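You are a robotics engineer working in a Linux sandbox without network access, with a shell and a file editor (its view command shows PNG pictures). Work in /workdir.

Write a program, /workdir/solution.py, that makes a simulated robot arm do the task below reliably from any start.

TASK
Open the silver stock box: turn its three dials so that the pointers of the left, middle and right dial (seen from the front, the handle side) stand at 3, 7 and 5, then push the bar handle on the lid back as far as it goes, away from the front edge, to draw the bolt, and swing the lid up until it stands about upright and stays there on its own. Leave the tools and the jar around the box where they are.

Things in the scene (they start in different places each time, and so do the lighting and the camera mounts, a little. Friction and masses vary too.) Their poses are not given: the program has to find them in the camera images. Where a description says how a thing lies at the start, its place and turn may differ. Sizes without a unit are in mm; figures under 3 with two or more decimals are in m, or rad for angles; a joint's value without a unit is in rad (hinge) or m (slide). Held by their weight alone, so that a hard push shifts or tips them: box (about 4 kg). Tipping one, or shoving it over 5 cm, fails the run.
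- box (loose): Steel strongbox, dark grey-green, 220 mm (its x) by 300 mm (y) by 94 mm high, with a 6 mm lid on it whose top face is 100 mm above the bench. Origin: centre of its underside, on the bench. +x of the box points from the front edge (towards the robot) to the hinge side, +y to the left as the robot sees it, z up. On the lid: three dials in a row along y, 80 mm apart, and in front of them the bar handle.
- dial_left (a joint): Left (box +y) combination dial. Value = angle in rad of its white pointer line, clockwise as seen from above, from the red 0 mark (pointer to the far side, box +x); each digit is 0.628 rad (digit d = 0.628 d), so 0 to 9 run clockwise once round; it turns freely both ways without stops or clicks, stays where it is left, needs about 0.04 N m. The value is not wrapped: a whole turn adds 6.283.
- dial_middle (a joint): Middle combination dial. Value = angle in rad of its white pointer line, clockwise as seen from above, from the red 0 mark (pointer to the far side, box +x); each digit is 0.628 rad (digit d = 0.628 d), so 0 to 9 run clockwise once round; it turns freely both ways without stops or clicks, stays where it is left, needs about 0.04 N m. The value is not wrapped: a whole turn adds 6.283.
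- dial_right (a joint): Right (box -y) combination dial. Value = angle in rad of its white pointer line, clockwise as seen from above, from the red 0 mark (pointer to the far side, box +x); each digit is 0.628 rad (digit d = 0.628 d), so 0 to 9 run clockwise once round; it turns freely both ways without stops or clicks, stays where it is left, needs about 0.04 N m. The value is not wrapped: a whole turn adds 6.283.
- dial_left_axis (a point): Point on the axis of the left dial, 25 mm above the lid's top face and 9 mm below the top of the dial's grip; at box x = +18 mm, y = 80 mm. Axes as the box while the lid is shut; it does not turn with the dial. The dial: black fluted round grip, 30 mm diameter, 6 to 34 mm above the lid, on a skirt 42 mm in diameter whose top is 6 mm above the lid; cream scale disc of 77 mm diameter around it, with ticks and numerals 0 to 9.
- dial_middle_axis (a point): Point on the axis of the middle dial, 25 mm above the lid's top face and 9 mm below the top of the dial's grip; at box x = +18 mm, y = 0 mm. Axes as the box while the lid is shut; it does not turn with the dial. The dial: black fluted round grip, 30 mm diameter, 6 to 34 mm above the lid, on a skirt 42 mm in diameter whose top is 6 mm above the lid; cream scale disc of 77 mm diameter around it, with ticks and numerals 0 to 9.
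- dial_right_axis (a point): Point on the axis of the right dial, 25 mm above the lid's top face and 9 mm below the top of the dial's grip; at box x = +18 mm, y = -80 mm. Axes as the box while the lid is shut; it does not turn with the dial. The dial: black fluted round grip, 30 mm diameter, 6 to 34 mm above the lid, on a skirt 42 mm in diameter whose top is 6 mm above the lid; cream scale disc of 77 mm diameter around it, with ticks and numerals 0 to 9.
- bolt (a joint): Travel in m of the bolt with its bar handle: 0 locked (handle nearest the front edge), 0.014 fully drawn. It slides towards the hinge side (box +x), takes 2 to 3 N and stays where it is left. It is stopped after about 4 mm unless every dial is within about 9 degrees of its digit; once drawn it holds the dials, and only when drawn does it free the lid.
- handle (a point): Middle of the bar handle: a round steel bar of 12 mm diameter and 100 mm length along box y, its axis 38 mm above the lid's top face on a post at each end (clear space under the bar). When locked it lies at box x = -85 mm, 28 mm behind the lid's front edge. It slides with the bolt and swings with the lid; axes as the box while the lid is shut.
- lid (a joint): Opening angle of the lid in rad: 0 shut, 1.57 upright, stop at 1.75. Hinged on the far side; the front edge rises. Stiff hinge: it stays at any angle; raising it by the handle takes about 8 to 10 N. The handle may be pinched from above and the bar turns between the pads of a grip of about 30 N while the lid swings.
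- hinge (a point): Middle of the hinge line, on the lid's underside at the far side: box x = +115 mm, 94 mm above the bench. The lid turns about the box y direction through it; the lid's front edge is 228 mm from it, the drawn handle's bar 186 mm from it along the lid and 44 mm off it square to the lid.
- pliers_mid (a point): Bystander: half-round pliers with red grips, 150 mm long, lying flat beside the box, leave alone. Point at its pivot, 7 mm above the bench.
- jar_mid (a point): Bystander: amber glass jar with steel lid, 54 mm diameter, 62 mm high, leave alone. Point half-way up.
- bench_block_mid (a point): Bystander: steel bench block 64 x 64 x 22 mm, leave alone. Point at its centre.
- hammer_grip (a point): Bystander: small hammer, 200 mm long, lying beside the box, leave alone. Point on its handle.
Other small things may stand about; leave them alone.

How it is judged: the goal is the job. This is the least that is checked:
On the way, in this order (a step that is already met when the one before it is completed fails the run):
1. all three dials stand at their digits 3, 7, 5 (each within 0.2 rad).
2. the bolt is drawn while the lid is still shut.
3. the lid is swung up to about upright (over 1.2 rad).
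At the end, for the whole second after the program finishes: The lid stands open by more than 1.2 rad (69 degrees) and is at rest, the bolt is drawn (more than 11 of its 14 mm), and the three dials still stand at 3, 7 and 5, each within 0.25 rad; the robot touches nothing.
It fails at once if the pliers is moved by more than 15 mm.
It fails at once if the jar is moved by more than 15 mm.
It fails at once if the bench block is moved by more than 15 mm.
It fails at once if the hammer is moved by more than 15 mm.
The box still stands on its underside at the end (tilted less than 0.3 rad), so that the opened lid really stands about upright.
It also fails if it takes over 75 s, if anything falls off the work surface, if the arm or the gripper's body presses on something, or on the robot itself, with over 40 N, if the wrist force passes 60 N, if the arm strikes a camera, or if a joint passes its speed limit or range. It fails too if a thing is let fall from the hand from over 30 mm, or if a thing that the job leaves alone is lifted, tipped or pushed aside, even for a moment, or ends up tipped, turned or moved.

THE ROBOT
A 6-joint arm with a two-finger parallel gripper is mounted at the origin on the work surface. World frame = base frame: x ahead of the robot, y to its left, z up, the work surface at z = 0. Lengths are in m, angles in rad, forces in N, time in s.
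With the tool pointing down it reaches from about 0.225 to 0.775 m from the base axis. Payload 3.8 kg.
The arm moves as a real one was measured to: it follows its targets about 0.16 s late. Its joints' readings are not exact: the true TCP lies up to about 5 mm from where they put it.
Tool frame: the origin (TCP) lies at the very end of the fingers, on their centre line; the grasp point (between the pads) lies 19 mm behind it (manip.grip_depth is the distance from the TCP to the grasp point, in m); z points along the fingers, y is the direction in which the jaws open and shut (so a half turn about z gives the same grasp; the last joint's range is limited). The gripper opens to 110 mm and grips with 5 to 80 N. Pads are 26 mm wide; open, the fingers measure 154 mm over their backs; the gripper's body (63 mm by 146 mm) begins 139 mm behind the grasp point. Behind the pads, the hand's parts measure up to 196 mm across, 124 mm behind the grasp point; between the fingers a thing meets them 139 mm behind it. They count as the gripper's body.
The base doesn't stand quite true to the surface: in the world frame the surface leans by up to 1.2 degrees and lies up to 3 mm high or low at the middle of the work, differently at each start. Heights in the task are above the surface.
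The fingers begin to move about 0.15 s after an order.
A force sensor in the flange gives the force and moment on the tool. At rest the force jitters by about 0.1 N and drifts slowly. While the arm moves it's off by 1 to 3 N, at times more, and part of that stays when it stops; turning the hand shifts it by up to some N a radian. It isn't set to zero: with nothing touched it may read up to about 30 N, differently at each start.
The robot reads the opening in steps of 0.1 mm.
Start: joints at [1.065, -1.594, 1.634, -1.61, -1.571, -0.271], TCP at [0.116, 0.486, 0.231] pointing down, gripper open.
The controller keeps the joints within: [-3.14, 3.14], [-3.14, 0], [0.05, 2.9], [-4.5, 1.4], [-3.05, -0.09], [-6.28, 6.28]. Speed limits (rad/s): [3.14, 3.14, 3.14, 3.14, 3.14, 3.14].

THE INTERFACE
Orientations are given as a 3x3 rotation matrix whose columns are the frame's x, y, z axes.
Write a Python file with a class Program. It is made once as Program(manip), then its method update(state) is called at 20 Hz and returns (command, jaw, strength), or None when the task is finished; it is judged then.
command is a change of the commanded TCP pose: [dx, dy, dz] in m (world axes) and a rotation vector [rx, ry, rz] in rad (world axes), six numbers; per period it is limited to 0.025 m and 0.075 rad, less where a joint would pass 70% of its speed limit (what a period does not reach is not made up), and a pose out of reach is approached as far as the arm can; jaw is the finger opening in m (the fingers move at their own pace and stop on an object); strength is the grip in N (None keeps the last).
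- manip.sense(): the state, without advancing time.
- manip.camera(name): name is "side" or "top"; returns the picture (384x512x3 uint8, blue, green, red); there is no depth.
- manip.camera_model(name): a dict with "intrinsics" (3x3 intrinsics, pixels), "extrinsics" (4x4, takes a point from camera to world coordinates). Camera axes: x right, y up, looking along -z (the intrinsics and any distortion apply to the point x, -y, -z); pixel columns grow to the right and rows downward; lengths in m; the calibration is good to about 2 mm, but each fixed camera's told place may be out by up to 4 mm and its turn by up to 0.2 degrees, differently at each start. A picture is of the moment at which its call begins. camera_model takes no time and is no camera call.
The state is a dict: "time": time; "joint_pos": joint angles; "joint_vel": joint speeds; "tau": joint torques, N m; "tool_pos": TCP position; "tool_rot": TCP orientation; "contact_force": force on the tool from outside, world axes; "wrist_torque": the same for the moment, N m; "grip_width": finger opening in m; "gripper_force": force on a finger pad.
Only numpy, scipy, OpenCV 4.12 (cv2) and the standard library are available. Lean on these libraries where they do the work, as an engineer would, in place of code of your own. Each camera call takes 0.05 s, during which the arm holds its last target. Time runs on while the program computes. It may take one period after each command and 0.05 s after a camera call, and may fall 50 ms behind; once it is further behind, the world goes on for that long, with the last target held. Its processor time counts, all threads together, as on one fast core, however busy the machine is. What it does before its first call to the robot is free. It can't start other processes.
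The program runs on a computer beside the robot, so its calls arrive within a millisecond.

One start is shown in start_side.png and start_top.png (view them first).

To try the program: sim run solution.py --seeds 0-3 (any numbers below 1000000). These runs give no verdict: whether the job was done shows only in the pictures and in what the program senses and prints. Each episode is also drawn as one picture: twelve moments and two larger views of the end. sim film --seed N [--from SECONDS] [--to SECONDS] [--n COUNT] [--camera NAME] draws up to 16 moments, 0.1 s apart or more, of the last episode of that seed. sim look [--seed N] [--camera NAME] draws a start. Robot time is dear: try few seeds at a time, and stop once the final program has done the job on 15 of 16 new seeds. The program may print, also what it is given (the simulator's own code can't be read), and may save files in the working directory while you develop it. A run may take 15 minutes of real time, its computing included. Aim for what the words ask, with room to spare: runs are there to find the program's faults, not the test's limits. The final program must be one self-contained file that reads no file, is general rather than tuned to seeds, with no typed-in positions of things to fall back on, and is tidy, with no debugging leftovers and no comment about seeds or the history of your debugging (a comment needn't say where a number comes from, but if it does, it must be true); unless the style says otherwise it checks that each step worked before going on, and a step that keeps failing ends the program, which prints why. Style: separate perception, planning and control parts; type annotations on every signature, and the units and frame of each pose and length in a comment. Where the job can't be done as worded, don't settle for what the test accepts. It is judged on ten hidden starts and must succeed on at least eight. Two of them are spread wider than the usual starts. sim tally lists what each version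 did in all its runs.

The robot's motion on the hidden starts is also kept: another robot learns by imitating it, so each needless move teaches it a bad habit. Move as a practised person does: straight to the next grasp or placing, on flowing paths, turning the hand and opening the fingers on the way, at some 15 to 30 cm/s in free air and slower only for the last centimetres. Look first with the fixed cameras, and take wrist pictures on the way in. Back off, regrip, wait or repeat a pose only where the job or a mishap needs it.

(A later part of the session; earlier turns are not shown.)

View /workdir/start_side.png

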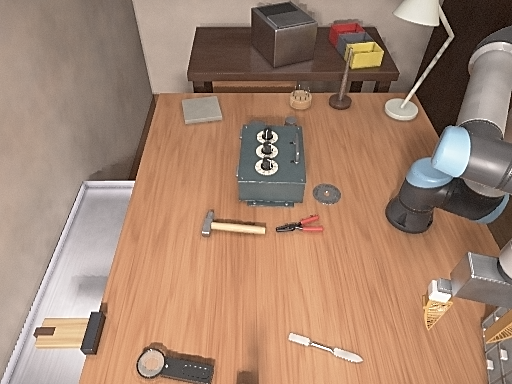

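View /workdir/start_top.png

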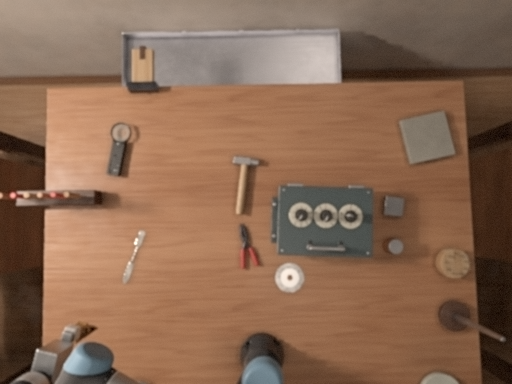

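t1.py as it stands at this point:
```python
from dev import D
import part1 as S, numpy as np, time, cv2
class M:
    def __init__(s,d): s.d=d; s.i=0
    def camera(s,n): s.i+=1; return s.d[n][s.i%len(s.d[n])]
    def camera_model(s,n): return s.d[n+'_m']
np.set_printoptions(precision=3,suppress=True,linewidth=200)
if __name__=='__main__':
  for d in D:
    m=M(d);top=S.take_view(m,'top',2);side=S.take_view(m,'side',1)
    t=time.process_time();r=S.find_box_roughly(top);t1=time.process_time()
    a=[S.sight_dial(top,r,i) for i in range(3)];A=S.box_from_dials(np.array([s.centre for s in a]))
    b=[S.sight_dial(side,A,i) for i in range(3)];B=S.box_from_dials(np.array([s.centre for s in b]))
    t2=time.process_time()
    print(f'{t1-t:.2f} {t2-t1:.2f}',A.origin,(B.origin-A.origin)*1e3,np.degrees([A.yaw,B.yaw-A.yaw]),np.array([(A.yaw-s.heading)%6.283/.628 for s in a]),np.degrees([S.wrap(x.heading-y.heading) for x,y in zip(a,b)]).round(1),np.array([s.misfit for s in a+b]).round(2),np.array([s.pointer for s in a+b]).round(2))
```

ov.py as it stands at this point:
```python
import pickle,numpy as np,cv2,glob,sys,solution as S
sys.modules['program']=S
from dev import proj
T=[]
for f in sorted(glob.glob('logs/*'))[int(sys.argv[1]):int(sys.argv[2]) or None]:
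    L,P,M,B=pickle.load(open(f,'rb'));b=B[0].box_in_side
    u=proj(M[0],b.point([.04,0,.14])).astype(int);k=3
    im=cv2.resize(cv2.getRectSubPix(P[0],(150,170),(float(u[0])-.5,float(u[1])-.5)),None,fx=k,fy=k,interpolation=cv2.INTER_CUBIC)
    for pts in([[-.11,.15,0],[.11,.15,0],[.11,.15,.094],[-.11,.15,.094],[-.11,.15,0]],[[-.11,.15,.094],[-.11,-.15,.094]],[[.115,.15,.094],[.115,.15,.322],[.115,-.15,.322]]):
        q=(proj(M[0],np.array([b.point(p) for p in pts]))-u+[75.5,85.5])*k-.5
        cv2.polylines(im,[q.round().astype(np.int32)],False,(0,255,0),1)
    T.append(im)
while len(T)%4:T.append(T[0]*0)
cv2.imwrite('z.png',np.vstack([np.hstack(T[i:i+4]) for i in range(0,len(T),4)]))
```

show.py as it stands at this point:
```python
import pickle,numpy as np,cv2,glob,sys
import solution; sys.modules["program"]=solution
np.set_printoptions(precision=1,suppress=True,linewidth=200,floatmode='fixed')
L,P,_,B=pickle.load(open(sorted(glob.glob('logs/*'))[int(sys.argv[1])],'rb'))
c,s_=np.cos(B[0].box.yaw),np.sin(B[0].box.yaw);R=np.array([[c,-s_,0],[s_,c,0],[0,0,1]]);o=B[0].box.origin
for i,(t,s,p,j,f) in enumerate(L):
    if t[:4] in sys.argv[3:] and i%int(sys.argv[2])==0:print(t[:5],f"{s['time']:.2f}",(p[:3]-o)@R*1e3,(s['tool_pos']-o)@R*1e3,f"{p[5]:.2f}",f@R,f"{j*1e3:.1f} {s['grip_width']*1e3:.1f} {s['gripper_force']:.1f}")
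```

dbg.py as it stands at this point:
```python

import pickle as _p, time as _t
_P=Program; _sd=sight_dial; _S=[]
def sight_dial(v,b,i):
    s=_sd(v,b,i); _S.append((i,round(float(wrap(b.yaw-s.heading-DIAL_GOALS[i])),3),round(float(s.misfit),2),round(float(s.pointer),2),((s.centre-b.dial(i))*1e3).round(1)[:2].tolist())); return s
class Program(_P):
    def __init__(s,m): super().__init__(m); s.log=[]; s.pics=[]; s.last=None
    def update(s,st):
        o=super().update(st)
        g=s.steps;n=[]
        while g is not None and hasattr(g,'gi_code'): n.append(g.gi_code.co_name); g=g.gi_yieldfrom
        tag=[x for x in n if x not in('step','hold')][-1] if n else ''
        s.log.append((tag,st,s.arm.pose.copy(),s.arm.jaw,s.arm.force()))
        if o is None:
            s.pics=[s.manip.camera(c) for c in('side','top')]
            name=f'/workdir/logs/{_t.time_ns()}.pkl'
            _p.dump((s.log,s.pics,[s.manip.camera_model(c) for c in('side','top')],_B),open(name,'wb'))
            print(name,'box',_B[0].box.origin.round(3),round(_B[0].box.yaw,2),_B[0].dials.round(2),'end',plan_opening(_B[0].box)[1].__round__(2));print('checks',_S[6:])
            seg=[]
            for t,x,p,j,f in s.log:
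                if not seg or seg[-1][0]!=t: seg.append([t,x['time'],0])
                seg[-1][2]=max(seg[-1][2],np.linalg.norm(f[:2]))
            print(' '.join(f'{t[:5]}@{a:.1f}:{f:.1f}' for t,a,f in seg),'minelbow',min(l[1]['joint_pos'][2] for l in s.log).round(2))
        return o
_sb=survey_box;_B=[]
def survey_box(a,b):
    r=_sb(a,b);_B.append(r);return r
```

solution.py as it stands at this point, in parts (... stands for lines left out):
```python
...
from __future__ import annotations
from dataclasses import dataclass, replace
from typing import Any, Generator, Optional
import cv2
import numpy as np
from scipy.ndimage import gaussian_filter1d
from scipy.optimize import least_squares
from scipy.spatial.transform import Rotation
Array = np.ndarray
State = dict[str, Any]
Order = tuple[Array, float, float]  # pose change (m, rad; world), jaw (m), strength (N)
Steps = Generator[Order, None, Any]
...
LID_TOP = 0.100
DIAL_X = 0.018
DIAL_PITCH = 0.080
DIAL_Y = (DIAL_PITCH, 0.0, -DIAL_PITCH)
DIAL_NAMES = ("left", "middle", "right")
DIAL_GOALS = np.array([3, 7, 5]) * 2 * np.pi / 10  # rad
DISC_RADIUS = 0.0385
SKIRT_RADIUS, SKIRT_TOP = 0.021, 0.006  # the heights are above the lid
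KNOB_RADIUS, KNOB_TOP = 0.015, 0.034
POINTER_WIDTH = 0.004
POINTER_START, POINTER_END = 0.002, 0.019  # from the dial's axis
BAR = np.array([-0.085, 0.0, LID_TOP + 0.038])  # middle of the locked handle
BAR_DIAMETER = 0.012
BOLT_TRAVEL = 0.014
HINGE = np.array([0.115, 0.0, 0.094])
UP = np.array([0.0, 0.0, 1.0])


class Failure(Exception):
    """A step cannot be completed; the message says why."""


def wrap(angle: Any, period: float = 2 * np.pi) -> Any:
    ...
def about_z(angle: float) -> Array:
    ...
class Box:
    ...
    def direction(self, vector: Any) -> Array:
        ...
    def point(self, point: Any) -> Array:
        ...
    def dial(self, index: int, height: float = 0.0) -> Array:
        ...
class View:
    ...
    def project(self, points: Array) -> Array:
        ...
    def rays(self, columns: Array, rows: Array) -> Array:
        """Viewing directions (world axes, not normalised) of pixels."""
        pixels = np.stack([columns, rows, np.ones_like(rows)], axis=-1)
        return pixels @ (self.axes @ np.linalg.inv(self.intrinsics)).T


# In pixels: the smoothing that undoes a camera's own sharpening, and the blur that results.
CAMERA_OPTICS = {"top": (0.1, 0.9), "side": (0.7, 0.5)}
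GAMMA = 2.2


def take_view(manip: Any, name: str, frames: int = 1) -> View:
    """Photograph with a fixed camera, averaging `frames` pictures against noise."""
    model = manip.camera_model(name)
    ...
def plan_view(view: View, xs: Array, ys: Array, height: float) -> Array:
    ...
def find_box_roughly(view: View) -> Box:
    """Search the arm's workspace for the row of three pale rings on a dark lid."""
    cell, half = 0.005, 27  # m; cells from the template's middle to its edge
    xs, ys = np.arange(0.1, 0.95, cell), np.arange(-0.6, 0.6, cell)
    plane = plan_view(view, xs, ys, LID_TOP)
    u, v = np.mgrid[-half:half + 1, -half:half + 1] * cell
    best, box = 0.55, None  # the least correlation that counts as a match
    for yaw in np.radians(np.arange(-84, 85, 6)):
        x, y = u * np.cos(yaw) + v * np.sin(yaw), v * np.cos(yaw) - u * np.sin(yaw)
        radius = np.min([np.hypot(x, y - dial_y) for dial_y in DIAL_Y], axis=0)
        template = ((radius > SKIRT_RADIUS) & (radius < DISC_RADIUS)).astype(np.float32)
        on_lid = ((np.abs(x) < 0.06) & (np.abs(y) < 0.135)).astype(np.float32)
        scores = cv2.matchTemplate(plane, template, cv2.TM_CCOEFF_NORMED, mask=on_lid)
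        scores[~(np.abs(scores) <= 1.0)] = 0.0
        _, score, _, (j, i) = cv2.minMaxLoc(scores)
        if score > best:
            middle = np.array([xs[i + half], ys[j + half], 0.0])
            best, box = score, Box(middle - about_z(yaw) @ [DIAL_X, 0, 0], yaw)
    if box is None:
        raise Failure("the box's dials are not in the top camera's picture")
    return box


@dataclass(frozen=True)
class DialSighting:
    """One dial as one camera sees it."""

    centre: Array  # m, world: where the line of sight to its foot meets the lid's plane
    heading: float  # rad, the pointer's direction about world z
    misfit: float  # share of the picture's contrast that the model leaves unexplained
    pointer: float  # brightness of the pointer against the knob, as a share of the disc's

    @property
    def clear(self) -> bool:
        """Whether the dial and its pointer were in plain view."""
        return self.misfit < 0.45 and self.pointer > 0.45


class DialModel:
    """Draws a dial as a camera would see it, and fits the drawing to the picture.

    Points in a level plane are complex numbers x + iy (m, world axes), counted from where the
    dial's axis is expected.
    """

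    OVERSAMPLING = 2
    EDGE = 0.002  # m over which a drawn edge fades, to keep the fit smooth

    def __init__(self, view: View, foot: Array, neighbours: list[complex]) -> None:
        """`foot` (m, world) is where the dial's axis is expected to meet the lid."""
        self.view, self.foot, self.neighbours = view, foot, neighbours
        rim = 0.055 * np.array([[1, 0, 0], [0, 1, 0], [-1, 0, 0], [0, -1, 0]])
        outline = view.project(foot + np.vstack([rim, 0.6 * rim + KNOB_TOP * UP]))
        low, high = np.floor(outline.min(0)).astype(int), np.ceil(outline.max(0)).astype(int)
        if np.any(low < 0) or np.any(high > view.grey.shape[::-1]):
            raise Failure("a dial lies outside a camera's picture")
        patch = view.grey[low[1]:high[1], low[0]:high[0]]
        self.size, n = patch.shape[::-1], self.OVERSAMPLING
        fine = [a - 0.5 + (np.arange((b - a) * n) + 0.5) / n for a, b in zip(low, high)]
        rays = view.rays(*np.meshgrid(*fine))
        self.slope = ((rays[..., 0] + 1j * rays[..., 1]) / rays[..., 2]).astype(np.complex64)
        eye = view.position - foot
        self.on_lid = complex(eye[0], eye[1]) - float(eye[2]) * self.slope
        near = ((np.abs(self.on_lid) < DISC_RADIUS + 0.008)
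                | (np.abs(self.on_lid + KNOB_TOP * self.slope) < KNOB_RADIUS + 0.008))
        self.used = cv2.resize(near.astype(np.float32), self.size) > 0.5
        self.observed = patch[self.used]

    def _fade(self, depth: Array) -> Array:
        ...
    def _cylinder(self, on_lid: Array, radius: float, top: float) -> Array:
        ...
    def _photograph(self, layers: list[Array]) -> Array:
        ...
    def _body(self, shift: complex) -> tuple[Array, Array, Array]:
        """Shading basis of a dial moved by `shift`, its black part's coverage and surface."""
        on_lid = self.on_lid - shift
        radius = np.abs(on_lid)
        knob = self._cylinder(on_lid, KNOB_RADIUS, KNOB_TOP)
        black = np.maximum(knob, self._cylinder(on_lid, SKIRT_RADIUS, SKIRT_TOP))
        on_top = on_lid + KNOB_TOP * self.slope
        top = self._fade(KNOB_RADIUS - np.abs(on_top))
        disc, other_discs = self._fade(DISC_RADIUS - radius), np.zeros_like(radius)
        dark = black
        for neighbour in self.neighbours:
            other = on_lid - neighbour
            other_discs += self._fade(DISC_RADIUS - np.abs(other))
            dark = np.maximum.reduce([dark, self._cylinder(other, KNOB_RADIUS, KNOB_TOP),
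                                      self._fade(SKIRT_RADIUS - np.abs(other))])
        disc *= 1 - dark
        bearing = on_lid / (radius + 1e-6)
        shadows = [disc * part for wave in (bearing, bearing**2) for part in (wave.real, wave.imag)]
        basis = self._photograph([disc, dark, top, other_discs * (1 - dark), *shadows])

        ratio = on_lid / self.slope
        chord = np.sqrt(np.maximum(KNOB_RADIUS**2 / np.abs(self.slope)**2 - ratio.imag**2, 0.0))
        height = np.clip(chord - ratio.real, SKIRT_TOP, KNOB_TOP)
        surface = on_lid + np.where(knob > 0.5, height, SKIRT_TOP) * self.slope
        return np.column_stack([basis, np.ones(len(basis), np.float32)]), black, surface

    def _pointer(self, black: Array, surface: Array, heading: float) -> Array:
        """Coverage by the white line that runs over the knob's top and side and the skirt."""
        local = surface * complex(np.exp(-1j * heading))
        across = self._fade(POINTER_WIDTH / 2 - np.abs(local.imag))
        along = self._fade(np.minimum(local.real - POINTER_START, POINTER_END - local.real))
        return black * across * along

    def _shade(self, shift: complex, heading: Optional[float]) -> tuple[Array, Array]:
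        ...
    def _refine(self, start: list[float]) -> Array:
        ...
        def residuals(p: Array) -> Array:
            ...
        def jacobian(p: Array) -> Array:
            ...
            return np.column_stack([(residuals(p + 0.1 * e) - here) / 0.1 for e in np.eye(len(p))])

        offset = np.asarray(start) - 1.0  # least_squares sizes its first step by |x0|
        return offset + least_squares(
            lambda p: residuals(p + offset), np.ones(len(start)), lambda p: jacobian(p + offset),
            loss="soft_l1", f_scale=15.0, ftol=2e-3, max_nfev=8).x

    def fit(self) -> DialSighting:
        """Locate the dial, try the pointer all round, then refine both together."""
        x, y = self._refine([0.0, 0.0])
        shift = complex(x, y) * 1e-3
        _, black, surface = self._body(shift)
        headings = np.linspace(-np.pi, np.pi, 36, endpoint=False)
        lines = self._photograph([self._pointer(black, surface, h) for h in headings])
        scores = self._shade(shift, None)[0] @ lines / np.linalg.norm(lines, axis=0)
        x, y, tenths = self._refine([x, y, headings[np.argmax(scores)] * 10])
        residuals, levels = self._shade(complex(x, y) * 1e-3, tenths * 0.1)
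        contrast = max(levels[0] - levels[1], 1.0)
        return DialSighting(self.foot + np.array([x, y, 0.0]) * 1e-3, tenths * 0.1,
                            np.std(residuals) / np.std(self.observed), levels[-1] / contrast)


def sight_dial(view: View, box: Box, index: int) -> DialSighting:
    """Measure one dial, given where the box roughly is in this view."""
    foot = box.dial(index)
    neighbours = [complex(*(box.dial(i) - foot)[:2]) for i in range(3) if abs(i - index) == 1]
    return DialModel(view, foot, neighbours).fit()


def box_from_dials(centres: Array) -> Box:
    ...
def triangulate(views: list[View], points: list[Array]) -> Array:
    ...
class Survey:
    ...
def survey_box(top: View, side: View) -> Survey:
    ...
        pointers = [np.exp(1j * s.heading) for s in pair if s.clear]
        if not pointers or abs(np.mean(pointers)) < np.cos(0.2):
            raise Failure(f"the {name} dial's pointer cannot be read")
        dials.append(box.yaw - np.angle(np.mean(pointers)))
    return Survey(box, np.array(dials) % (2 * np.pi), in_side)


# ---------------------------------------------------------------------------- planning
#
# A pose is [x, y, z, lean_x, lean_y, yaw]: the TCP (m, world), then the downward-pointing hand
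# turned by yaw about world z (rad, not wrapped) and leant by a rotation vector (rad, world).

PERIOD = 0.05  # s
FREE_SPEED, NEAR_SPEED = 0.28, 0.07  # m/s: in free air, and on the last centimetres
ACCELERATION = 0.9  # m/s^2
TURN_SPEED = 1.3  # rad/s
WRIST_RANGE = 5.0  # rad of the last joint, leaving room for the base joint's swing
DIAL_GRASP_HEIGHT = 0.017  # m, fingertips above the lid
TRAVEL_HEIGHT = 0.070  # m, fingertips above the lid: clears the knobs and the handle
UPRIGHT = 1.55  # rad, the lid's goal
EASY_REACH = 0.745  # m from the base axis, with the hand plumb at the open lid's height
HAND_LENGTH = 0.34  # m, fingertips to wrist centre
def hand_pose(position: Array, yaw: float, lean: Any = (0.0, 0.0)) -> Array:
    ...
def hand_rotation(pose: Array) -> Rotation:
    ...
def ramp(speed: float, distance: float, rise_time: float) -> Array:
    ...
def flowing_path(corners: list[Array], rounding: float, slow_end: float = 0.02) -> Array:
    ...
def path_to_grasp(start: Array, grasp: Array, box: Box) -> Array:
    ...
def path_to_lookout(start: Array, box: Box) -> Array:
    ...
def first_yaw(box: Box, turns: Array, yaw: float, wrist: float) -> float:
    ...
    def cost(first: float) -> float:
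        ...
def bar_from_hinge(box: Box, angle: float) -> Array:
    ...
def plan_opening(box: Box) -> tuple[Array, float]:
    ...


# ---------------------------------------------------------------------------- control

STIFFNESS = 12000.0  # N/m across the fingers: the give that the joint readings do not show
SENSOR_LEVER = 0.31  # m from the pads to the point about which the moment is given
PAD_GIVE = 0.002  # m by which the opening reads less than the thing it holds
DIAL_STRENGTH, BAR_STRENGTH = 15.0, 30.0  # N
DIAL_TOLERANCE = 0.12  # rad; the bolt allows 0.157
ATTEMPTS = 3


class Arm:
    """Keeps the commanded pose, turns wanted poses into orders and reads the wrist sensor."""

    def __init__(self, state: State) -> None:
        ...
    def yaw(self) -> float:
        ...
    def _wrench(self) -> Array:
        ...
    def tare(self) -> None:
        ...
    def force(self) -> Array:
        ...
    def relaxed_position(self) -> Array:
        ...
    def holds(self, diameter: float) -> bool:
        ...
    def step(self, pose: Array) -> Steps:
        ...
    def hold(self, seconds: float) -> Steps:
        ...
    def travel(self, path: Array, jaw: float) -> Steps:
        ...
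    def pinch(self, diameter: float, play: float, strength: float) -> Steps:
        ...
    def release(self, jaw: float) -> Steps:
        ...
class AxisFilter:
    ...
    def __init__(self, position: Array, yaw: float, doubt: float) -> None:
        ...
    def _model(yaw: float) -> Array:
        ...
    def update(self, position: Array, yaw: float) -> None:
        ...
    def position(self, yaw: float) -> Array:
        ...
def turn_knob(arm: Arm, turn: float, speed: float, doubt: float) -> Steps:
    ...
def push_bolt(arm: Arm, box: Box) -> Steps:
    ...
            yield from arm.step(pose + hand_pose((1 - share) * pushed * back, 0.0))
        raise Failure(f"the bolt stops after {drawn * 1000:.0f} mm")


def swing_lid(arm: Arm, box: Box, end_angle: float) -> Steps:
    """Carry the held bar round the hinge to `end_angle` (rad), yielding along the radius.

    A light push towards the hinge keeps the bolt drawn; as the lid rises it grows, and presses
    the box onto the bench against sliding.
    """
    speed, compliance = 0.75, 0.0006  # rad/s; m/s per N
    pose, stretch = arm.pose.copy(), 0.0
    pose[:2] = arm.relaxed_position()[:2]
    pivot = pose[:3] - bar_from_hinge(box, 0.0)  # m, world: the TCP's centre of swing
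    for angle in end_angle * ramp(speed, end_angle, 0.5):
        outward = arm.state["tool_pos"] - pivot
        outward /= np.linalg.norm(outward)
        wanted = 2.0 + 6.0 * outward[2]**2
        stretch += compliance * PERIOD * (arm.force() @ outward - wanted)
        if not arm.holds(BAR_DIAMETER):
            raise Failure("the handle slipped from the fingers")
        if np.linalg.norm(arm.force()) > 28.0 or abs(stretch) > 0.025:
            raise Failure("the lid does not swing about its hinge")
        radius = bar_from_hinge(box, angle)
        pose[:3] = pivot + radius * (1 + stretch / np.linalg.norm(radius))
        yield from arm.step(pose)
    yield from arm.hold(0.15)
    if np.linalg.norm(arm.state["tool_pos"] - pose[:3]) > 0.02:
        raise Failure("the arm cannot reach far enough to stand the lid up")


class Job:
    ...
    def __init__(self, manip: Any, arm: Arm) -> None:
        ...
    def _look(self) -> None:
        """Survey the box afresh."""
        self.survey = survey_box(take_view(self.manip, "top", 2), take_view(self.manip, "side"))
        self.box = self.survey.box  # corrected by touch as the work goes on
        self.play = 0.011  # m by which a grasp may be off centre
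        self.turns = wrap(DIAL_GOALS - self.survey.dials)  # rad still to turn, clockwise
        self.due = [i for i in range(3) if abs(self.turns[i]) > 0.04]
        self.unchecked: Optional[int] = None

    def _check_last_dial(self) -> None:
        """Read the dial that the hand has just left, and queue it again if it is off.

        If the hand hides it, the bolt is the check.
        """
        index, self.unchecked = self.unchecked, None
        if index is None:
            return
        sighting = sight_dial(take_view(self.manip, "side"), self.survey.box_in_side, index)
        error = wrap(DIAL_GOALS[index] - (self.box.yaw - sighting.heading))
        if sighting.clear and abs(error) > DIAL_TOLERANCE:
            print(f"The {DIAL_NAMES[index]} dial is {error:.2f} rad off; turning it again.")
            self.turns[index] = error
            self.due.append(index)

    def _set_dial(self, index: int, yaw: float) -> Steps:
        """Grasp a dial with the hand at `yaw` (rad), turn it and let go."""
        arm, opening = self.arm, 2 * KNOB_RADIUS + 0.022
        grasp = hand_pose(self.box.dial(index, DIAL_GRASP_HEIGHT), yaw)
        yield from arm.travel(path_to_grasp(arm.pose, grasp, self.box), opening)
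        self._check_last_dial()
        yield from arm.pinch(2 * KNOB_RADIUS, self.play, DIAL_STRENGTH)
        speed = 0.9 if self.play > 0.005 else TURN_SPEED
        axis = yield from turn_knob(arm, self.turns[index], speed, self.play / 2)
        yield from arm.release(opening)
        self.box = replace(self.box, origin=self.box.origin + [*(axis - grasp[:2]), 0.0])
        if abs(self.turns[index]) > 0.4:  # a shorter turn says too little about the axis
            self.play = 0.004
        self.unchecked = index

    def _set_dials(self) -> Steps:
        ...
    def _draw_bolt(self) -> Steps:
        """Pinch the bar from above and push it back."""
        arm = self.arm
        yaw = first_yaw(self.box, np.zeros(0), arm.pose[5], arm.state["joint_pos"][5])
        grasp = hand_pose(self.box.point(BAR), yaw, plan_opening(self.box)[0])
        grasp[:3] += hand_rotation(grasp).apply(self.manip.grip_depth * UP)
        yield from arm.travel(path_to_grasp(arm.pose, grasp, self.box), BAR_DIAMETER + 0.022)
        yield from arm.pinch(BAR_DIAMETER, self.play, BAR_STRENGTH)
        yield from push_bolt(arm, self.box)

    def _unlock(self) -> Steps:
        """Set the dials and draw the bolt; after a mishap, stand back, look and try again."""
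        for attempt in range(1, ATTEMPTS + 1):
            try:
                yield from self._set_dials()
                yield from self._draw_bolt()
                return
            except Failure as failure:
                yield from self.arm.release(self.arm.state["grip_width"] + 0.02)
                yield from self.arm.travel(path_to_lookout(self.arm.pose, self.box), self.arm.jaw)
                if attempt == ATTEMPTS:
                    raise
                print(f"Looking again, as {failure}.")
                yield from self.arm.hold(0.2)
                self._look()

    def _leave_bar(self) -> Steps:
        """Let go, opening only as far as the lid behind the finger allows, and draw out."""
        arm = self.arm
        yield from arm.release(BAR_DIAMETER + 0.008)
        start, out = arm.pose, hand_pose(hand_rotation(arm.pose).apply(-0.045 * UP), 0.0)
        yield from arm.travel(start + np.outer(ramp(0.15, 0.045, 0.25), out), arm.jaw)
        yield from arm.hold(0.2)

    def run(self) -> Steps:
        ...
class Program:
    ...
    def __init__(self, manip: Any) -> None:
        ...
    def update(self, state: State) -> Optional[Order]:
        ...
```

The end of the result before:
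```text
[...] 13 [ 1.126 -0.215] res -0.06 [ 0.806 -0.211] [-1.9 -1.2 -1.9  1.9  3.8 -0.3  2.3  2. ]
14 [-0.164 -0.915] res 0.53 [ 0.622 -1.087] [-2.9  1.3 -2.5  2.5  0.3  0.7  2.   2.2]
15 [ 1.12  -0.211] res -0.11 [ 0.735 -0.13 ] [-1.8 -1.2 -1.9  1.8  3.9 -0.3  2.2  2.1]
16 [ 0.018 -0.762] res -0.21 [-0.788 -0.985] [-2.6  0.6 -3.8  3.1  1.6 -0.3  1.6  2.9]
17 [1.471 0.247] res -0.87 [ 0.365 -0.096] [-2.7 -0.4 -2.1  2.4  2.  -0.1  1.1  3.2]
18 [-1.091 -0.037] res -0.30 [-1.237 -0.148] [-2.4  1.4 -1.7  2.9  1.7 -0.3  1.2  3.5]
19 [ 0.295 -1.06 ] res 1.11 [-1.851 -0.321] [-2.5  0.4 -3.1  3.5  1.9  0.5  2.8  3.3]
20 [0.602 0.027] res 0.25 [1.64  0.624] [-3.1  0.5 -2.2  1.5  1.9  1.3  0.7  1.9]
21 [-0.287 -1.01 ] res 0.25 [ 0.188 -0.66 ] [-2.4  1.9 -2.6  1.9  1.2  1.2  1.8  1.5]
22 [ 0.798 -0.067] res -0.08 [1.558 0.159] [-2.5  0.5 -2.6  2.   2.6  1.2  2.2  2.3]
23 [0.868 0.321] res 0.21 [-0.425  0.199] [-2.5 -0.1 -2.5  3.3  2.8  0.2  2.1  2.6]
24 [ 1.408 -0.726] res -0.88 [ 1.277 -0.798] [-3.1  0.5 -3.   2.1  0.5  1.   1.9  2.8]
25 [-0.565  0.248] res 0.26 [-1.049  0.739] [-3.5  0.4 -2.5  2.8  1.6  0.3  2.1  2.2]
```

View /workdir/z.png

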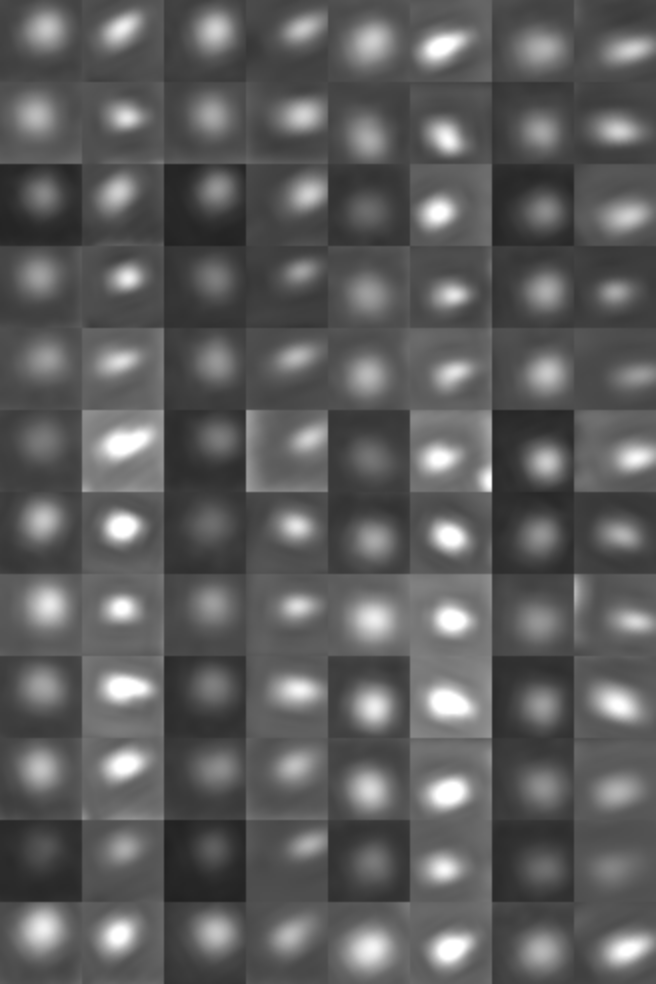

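```bash
cd /workdir; python3 - <<'E'
s=open('solution.py').read()
s=s.replace('''        shadows = [disc * part for wave in (bearing, bearing**2) for part in (wave.real, wave.imag)]
''','''        waves = np.cumprod([bearing] * self.SHADOW_WAVES, axis=0)
        shadows = [*(disc * waves.real), *(disc * waves.imag)]
''').replace("    OVERSAMPLING = 2\n","    OVERSAMPLING = 2\n    SHADOW_WAVES = 4  # harmonics of brightness round the scale disc, for shadows on it\n")
s=s.replace("BAR = np.array([-0.085","SCREWS = [(x, y, LID_TOP + 0.001) for x in (-0.098, 0.098) for y in (-0.138, 0.138)]\nBAR = np.array([-0.085")
s=s.replace('''neighbours: list[complex]) -> None:
        """`foot` (m, world) is where the dial's axis is expected to meet the lid."""''','''neighbours: list[complex], lean: complex) -> None:
        """The axis should meet the lid at `foot` (m, world) and stray by `lean` per unit height."""''')
s=s.replace('''complex(eye[0], eye[1]) - float(eye[2]) * self.slope
''','''complex(eye[0], eye[1]) - float(eye[2]) * self.slope
        self.slope -= lean
''')
s=s.replace("box: Box, index: int) -> DialSighting:","box: Box, index: int, lean: complex = 0j) -> DialSighting:").replace("DialModel(view, foot, neighbours)","DialModel(view, foot, neighbours, lean)")
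s=s.replace('''given where the box roughly is in this view."""''','''given where the box roughly is in this view and how it leans."""''')
s=s.replace('''    def fit(self) -> DialSighting:
        """Locate the dial, try the pointer all round, then refine both together."""
''','''    def locate(self) -> Array:
        """The dial's foot (m, world), found without regard to the pointer."""
        return self.foot + np.append(self._refine([0.0, 0.0]), 0.0) * 1e-3

    def read(self) -> DialSighting:
        """Locate the dial, try the pointer all round, then refine both together."""
''')
a=s.index("def sight_dial");b=s.index("# ---------------------------------------------------------------------------- planning")
s=s[:a]+'''def dial_model(view: View, box: Box, index: int, lean: complex = 0j) -> DialModel:
    """The model of one dial, given where the box roughly is in this view and how it leans."""
    foot = box.dial(index)
    neighbours = [complex(*(box.dial(i) - foot)[:2]) for i in range(3) if abs(i - index) == 1]
    return DialModel(view, foot, neighbours, lean)


def box_from_dials(feet: list[Array]) -> Box:
    """The box whose three dials stand at `feet` (m, world)."""
    row = feet[0] - feet[2]
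    yaw = float(np.arctan2(-row[0], row[1]))
    return Box(np.mean(feet, axis=0) - about_z(yaw) @ [DIAL_X, 0.0, LID_TOP], yaw)


def triangulate(views: list[View], points: list[Array], height_weight: float) -> Array:
    """The point (m, world) nearest the views' lines of sight through `points` (m, world).

    The lid's nominal height counts as much as `height_weight` lines of sight.
    """
    normal, target = height_weight * np.outer(UP, UP), height_weight * LID_TOP * UP
    for view, point in zip(views, points):
        ray = (point - view.position) / np.linalg.norm(point - view.position)
        across = np.eye(3) - np.outer(ray, ray)
        normal, target = normal + across, target + across @ point
    return np.linalg.solve(normal, target)


def find_spot(view: View, near: Array) -> Array:
    """The middle (m, world, level with `near`) of the small bright spot close to `near`."""
    offsets = np.arange(-0.014, 0.0141, 0.0005)
    patch = plan_view(view, near[0] + offsets, near[1] + offsets, near[2])
    grid = np.add.outer(offsets, 1j * offsets)
    spots = cv2.GaussianBlur(patch, (0, 0), 3) - cv2.GaussianBlur(patch, (0, 0), 8)
    peak = grid.flat[np.argmax(spots * (np.abs(grid) < 0.008))]
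    weights = (patch - np.median(patch)) * (np.abs(grid - peak) < 0.006)
    middle = np.average(grid, weights=np.maximum(weights - 0.4 * weights.max(), 1e-9))
    return near + [middle.real, middle.imag, 0.0]


def measure_lean(views: list[View], boxes: list[Box]) -> complex:
    """The lid's normal as world x + iy per unit height, from the screws in its corners.

    A lean of one degree moves a knob's top enough to misread its pointer by four.
    """
    screws = np.array([
        triangulate(views, [find_spot(v, b.point(screw)) for v, b in zip(views, boxes)], 0.0)
        for screw in SCREWS])
    screws -= screws.mean(axis=0)
    lean = -complex(*np.linalg.lstsq(screws[:, :2], screws[:, 2], rcond=None)[0])
    return lean / max(1.0, abs(lean) / MAX_LEAN)


@dataclass(frozen=True)
class Survey:
    """What the two cameras show of the shut box."""

    box: Box
    dials: Array  # rad, the three dials' values
    lean: complex  # of the dials' axes, world x + iy per unit height
    box_in_side: Box  # the pose that matches the side camera alone, its errors included


def survey_box(top: View, side: View) -> Survey:
    """Find the box and read its dials."""
    views, rough = [top, side], find_box_roughly(top)
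    in_top = box_from_dials([dial_model(top, rough, i).locate() for i in range(3)])
    in_side = box_from_dials([dial_model(side, in_top, i).locate() for i in range(3)])
    lean = measure_lean(views, [in_top, in_side])
    pairs = [(dial_model(top, in_top, i, lean).read(), dial_model(side, in_side, i, lean).read())
             for i in range(3)]
    box = box_from_dials([triangulate(views, [a.foot, b.foot], 1.0) for a, b in pairs])
    dials = []
    for name, pair in zip(DIAL_NAMES, pairs):
        pointers = [np.exp(1j * s.heading) for s in pair if s.clear]
        if not pointers or abs(np.mean(pointers)) < np.cos(0.2):
            raise Failure(f"the {name} dial's pointer cannot be read")
        dials.append(box.yaw - np.angle(np.mean(pointers)))
    return Survey(box, np.array(dials) % (2 * np.pi), lean, in_side)


'''+s[b:]
s=s.replace("    centre: Array  # m, world: where the line of sight to its foot meets the lid's plane","    foot: Array  # m, world: where its axis meets the lid, taken at the lid's nominal height")
s=s.replace("UP = np.array","MAX_LEAN = np.radians(1.2)  # of the bench\nUP = np.array",1)
s=s.replace('''        sighting = sight_dial(take_view(self.manip, "side"), self.survey.box_in_side, index)
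''','''        view = take_view(self.manip, "side")
        sighting = dial_model(view, self.survey.box_in_side, index, self.survey.lean).read()
''')
open('solution.py','w').write(s)
E
cat > t8.py <<'E'
import pickle,numpy as np,glob,sys,solution as S,time
sys.modules['program']=S
from t1 import M,D
from multiprocessing import Pool
from dataclasses import replace
pairs=[];CAL=[]
for f in sorted(glob.glob('cal/*')):
    V=pickle.load(open(f,'rb'))[1:];CAL.append((len(pairs),np.array([v[2] for v in V])));pairs+=[v[:2] for v in V]
V=pickle.load(open(sorted(glob.glob('views/*'))[0],'rb'));CAL.append((len(pairs),np.array([[0,0,0],[-1.33,.74,-1.73]])));pairs+=[V[:2],V[-2:]]
for d in D: m=M(d);pairs.append([S.take_view(m,'top',2),S.take_view(m,'side')])
rd=S.DialModel.read;G=[]
def read(s): G.append(rd(s));return G[-1]
S.DialModel.read=read
def ev(cfg):
    for k,v in cfg.items(): setattr(S.DialModel if hasattr(S.DialModel,k) else S,k,v)
    t=time.process_time();R=[S.survey_box(replace(a,blur=cfg.get('bt',a.blur)),replace(b,blur=cfg.get('bs',b.blur))) for a,b in pairs];t=(time.process_time()-t)/len(pairs)
    H=np.array([g.heading for g in G]).reshape(-1,3,2).transpose(0,2,1);E=[]
    for k,tt in CAL:
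        x=S.wrap(-H[k:k+len(tt)]-tt[:,None]+H[k,0]);E+=list((x-x.mean((0,1)))*np.sqrt(len(tt)/(len(tt)-1)))
    E=np.array(E);d=S.wrap(H[:,0]-H[:,1]);rms=lambda x:np.sqrt(np.mean(np.square(x)))
    if not cfg: print(E.reshape(-1,6),np.degrees([[r.lean.real,r.lean.imag] for r in R]).T)
    return f"{cfg} CAL {rms(E[:,0]):.3f} {rms(E[:,1]):.3f} {rms(E.mean(1)):.3f} max {abs(E.mean(1)).max():.3f} diff {d.mean():.3f} {rms(d):.3f} {abs(d).max():.3f} mis {max(g.misfit for g in G):.2f} ptr {min(g.pointer for g in G):.2f} t {t:.2f}"
with Pool(4,maxtasksperchild=1) as p:
    for r in p.imap(ev,eval(sys.argv[1])):print(r)
E
OMP_NUM_THREADS=1 python3 t8.py "[{},dict(MAX_LEAN=1e-9),dict(SHADOW_WAVES=2),dict(SHADOW_WAVES=7),dict(OVERSAMPLING=3),dict(POINTER_END=.022),dict(POINTER_END=.022,POINTER_WIDTH=.003),dict(POINTER_END=.022,POINTER_WIDTH=.003,OVERSAMPLING=3),dict(KNOB_TOP=.0345),dict(KNOB_TOP=.0335),dict(KNOB_RADIUS=.0155),dict(bt=1.05,bs=.6),dict(bt=.75,bs=.4),dict(DISC_RADIUS=.039),dict(SKIRT_TOP=.007),dict(SKIRT_TOP=.005)]"
```

```text
[[-0.015  0.099 -0.006 -0.044  0.062 -0.026]
 [-0.004 -0.021  0.03   0.069 -0.023  0.05 ]
 [-0.06  -0.056 -0.016  0.036 -0.026  0.046]
 [ 0.011 -0.014 -0.022  0.007 -0.022 -0.056]
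 [-0.029 -0.038 -0.023  0.025  0.001  0.009]
 [-0.028 -0.062  0.081  0.02   0.052 -0.022]
 [-0.027  0.014  0.008 -0.063 -0.047  0.038]
 [ 0.04   0.026 -0.004  0.06   0.053 -0.087]
 [-0.004  0.041 -0.059 -0.02   0.034  0.005]
 [-0.038 -0.033  0.034  0.062 -0.043  0.02 ]] [[-1.075 -1.121 -1.14  -1.142  1.076  1.034  1.077  1.051  0.014 -0.082 -0.029  1.037  0.028  1.184 -1.151  0.22   0.544 -0.353  0.829  0.98   1.052 -0.753]
 [-0.067 -0.033 -0.06  -0.066 -0.208 -0.21  -0.19  -0.213 -0.82  -0.867 -0.95  -0.209 -0.819  0.194 -0.102 -1.14   0.008 -1.014 -0.068  0.324 -0.577  0.254]]
{} CAL 0.039 0.043 0.031 max 0.081 diff -0.002 0.040 0.098 mis 0.29 ptr 0.28 t 0.71
{'MAX_LEAN': 1e-09} CAL 0.050 0.061 0.051 max 0.098 diff 0.002 0.036 0.090 mis 0.29 ptr 0.34 t 0.72
{'SHADOW_WAVES': 2} CAL 0.044 0.047 0.036 max 0.093 diff -0.001 0.045 0.111 mis 0.35 ptr 0.29 t 0.67
{'SHADOW_WAVES': 7} CAL 0.037 0.049 0.034 max 0.076 diff -0.001 0.041 0.102 mis 0.28 ptr 0.38 t 0.84
{'OVERSAMPLING': 3} CAL 0.037 0.043 0.031 max 0.076 diff -0.004 0.040 0.097 mis 0.29 ptr 0.28 t 1.14
{'POINTER_END': 0.022} CAL 0.039 0.038 0.031 max 0.087 diff 0.001 0.037 0.101 mis 0.29 ptr 0.30 t 0.73
{'POINTER_END': 0.022, 'POINTER_WIDTH': 0.003} CAL 0.038 0.036 0.028 max 0.078 diff -0.001 0.037 0.083 mis 0.29 ptr 0.41 t 0.77
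{'POINTER_END': 0.022, 'POINTER_WIDTH': 0.003, 'OVERSAMPLING': 3} CAL 0.034 0.039 0.028 max 0.078 diff -0.001 0.037 0.116 mis 0.29 ptr 0.40 t 1.14
{'KNOB_TOP': 0.0345} CAL 0.041 0.060 0.038 max 0.085 diff 0.008 0.048 0.105 mis 0.29 ptr 0.27 t 0.74
{'KNOB_TOP': 0.0335} CAL 0.037 0.036 0.027 max 0.066 diff -0.011 0.043 0.120 mis 0.29 ptr 0.28 t 0.72
{'KNOB_RADIUS': 0.0155} CAL 0.044 0.046 0.035 max 0.090 diff 0.008 0.039 0.115 mis 0.29 ptr 0.23 t 0.75
{'bt': 1.05, 'bs': 0.6} CAL 0.040 0.044 0.033 max 0.081 diff 0.000 0.043 0.105 mis 0.29 ptr 0.27 t 0.70
{'bt': 0.75, 'bs': 0.4} CAL 0.037 0.040 0.027 max 0.060 diff -0.001 0.040 0.109 mis 0.29 ptr 0.27 t 0.66
{'DISC_RADIUS': 0.039} CAL 0.037 0.047 0.034 max 0.087 diff 0.000 0.041 0.104 mis 0.30 ptr 0.27 t 0.63
{'SKIRT_TOP': 0.007} CAL 0.037 0.047 0.035 max 0.091 diff -0.005 0.037 0.108 mis 0.29 ptr 0.26 t 0.67
{'SKIRT_TOP': 0.005} CAL 0.040 0.041 0.028 max 0.056 diff -0.003 0.046 0.112 mis 0.29 ptr 0.29 t 0.67
```

```bash
cd /workdir; python3 - <<'E'
s=open('solution.py').read()
def R(a,b):
    global s
    assert a in s,a
    s=s.replace(a,b)
R("POINTER_WIDTH = 0.004\nPOINTER_START, POINTER_END = 0.002, 0.019  # from the dial's axis","POINTER_WIDTH, POINTER_START = 0.003, 0.002  # the line starts this far from the dial's axis")
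R('''        along = self._fade(np.minimum(local.real - POINTER_START, POINTER_END - local.real))
        return black * across * along''','''        return black * across * self._fade(local.real - POINTER_START)''')
R('(0.1, 0.9), "side": (0.7, 0.5)','(0.1, 0.8), "side": (0.7, 0.45)')
R("self.misfit < 0.45 and self.pointer > 0.45","self.misfit < 0.4 and self.pointer > 0.25")
R("DIAL_TOLERANCE = 0.12  # rad; the bolt allows 0.157","DIAL_TOLERANCE = 0.15  # rad, for a reading from the side camera alone")
R("15.0, 30.0  # N","15.0, 25.0  # N")
R('''    A light push towards the hinge keeps the bolt drawn; as the lid rises it grows, and presses
    the box onto the bench against sliding.
''','''    A light push towards the hinge keeps the bolt drawn at the start, and near upright presses
    the box onto the bench. In between it would slide the box, so there is none.
''')
R("wanted = 2.0 + 6.0 * outward[2]**2","wanted = np.interp(angle, [0.1, 0.4, 1.15, 1.45], [2.0, 0.0, 0.0, 6.0])  # N")
R('''    def _check_last_dial(self) -> None:
        """Read the dial that the hand has just left, and queue it again if it is off.

        If the hand hides it, the bolt is the check.
        """
        index, self.unchecked = self.unchecked, None
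        if index is None:
            return
''','''    def _check_last_dial(self, hand_at: int) -> None:
        """Read the dial that the hand has just left, and queue it again if it is off.

        For a dial that the hand hides, and for the last one, the bolt is the check.
        """
        index, self.unchecked = self.unchecked, None
        if index is None or index >= hand_at:
            return
''')
R("self._check_last_dial()","self._check_last_dial(index)")
R('self.arm.release(self.arm.state["grip_width"] + 0.02)','self.arm.release(KNOB_OPENING)')
R("arm, opening = self.arm, 2 * KNOB_RADIUS + 0.022","arm = self.arm")
R("self.box), opening)","self.box), KNOB_OPENING)");R("arm.release(opening)","arm.release(KNOB_OPENING)")
R("BAR_DIAMETER + 0.022","BAR_OPENING");R("self.play = 0.011 ","self.play = MAX_PLAY ")
R("DIAL_STRENGTH, BAR_STRENGTH =","MAX_PLAY = 0.011  # m by which the cameras and joint readings together may misplace a grasp\nKNOB_OPENING, BAR_OPENING = 2 * (KNOB_RADIUS + MAX_PLAY), BAR_DIAMETER + 2 * MAX_PLAY  # m\nDIAL_STRENGTH, BAR_STRENGTH =")
open('solution.py','w').write(s)
s=open('dbg.py').read()
a=s.index("_P=Program");b=s.index("class Program")
s=s[:a]+'''_P=Program; _rd=DialModel.read; _S=[]
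def _read(m):
    s=_rd(m)
    if _B: _S.append((round(float(wrap(_B[-1].box.yaw-s.heading-DIAL_GOALS[int(np.argmin([np.linalg.norm(_B[-1].box.dial(i)-s.foot) for i in range(3)]))])),3),round(float(s.misfit),2),round(float(s.pointer),2)))
    return s
DialModel.read=_read
'''+s[b:].replace("_S[6:]","_S")
open('dbg.py','w').write(s)
E
OMP_NUM_THREADS=1 python3 t8.py "[dict(V=1)]"; rm logs/*; cat solution.py dbg.py > e.py; sim run e.py --seeds 0,1,6,7 | grep -v drawn; python3 ov.py 0 0; python3 show.py -1 3 swin
```

View /workdir/z.png

```text
{'V': 1} CAL 0.038 0.036 0.028 max 0.079 diff -0.001 0.039 0.137 mis 0.29 ptr 0.40 t 0.62
seed 0: ran (20.75 s, 0.3 s of it while the program computed)
  peaks (forces smoothed over 0.04 s; joint_speed as a share of its limit): {'wrist_N': 20.79, 'joint_speed': 0.41}
  printed:
    /workdir/logs/1799215317797002889.pkl box [ 0.594 -0.014  0.   ] -0.31 [2.66 3.37 4.68] end 1.55
    checks [(0.035, 0.23, 1.03), (-0.034, 0.27, 1.19)]
    trave@0.0:1.1 pinch@3.5:3.9 turn_@4.6:1.1 relea@5.8:0.3 trave@6.0:1.2 pinch@7.1:1.0 turn_@7.8:1.1 relea@8.9:0.4 trave@9.2:1.6 pinch@10.2:0.8 turn_@10.9:0.9 relea@12.5:0.7 trave@12.7:1.8 pinch@14.0:2.0 push_@14.7:4.5 swing@15.8:10.5 relea@18.4:4.4 trave@18.6:0.1 _leav@19.1:0.0 run@19.4:0.1 minelbow 0.43
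seed 1: ran (21.38 s, 0.38 s of it while the program computed)
  peaks (forces smoothed over 0.04 s; joint_speed as a share of its limit): {'wrist_N': 10.73, 'joint_speed': 0.43}
  printed:
    /workdir/logs/1799215321467874897.pkl box [0.545 0.054 0.001] -0.1 [2.94 3.07 5.17] end 1.55
    checks [(-0.059, 0.21, 1.02), (0.024, 0.24, 0.63)]
    trave@0.0:1.1 pinch@3.2:5.3 turn_@4.3:2.7 relea@5.8:0.2 trave@6.0:1.0 pinch@7.1:0.1 turn_@7.8:0.2 relea@9.2:0.1 trave@9.4:1.0 pinch@10.5:0.4 turn_@11.2:0.5 relea@13.2:0.4 trave@13.4:1.2 pinch@14.7:1.9 push_@15.3:3.3 swing@16.4:11.0 relea@19.1:5.2 trave@19.3:0.1 _leav@19.8:0.1 run@20.0:0.0 minelbow 0.72
seed 6: ran (20.72 s, 0.38 s of it while the program computed)
  peaks (forces smoothed over 0.04 s; joint_speed as a share of its limit): {'wrist_N': 24.25, 'joint_speed': 0.4}
  printed:
    /workdir/logs/1799215320641521280.pkl box [ 0.576  0.154 -0.   ] 0.45 [2.57 2.75 4.84] end 1.54
    checks [(0.009, 0.25, 1.44), (-0.016, 0.31, 1.2)]
    trave@0.0:1.0 pinch@3.0:2.8 turn_@4.1:1.6 relea@5.2:0.7 trave@5.4:1.7 pinch@6.5:0.9 turn_@7.2:1.3 relea@8.8:1.0 trave@9.0:2.7 pinch@10.1:1.9 turn_@10.8:1.5 relea@12.5:1.4 trave@12.7:2.4 pinch@14.0:2.0 push_@14.7:4.3 swing@15.7:10.0 relea@18.4:9.7 trave@18.6:0.3 _leav@19.1:0.2 run@19.3:0.1 minelbow 0.45
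seed 7: ran (19.55 s, 0.35 s of it while the program computed)
  peaks (forces smoothed over 0.04 s; joint_speed as a share of its limit): {'wrist_N': 25.64, 'joint_speed': 0.39}
  printed:
    /workdir/logs/1799215317498961527.pkl box [0.552 0.188 0.   ] 0.1 [2.75 3.35 3.81] end 1.55
    checks [(-0.007, 0.21, 1.0), (-0.115, 0.24, 1.05)]
    trave@0.0:1.2 pinch@2.9:4.5 turn_@4.0:2.5 relea@5.3:0.4 trave@5.5:1.5 pinch@6.6:0.9 turn_@7.2:0.6 relea@8.4:0.5 trave@8.7:1.7 pinch@9.8:1.1 turn_@10.4:0.4 relea@11.3:0.3 trave@11.6:1.5 pinch@12.8:1.5 push_@13.5:2.3 swing@14.6:12.0 relea@17.2:5.0 trave@17.4:0.1 _leav@17.9:0.1 run@18.1:0.1 minelbow 0.48
4 run
swing 16.38 [-69.2  -4.6 119.2] [-68.5  -4.5 119.0] 1.47 [-6.6 -0.6  4.0] 0.0 9.0 25.0
swing 16.53 [-68.5  -4.6 123.1] [-68.8  -4.6 119.1] 1.47 [ 0.5 -0.4 -3.7] 0.0 9.0 25.0
swing 16.68 [-64.0  -4.6 136.6] [-69.1  -4.6 121.5] 1.47 [ 1.6 -0.4 -9.6] 0.0 9.0 25.0
swing 16.83 [-56.0  -4.6 155.5] [-66.1  -4.5 131.6] 1.47 [ -3.1   0.0 -10.6] 0.0 9.0 25.0
swing 16.98 [-46.0  -4.6 174.1] [-59.4  -4.5 148.4] 1.47 [-4.0  0.3 -8.3] 0.0 9.0 25.0
swing 17.13 [-34.2  -4.6 191.6] [-50.3  -4.4 166.8] 1.47 [-7.8  0.4 -7.1] 0.0 9.0 25.1
swing 17.28 [-20.7  -4.6 207.8] [-39.3  -4.4 184.6] 1.47 [-8.6  0.4 -6.6] 0.0 9.0 25.0
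swing 17.43 [ -5.4  -4.6 222.4] [-26.3  -4.4 201.4] 1.47 [-9.6  0.5 -5.3] 0.0 9.0 25.0
swing 17.58 [ 11.5  -4.6 235.3] [-11.6  -4.4 216.6] 1.47 [-9.1  0.5 -4.6] 0.0 9.0 25.2
swing 17.73 [ 29.7  -4.6 246.2] [  4.8  -4.4 230.2] 1.47 [-10.0   0.4  -2.4] 0.0 9.0 25.2
swing 17.88 [ 49.0  -4.6 255.1] [ 22.6  -4.4 241.9] 1.47 [-10.2   0.3  -0.2] 0.0 9.0 25.2
swing 18.03 [ 69.2  -4.6 261.9] [ 41.6  -4.4 251.7] 1.47 [-11.0   0.2   1.5] 0.0 9.0 25.1
swing 18.18 [ 90.1  -4.6 266.5] [ 61.6  -4.5 259.6] 1.47 [-10.3  -0.0   3.4] 0.0 9.0 25.1
swing 18.33 [111.4  -4.6 268.7] [ 82.4  -4.5 265.2] 1.47 [-10.0  -0.2   5.9] 0.0 9.0 25.0
swing 18.48 [132.7  -4.6 268.3] [103.7  -4.5 268.4] 1.47 [-8.3 -0.3  4.5] 0.0 9.0 25.0
swing 18.63 [150.0  -4.6 265.9] [125.0  -4.6 268.7] 1.47 [-7.5 -0.5  3.2] 0.0 9.0 25.0
swing 18.78 [156.9  -4.6 264.2] [143.4  -4.6 266.8] 1.47 [-6.0 -0.5  2.9] 0.0 9.0 25.1
swing 18.93 [157.4  -4.6 263.9] [153.6  -4.6 264.9] 1.47 [-5.1 -0.6  4.4] 0.0 9.0 25.2
```

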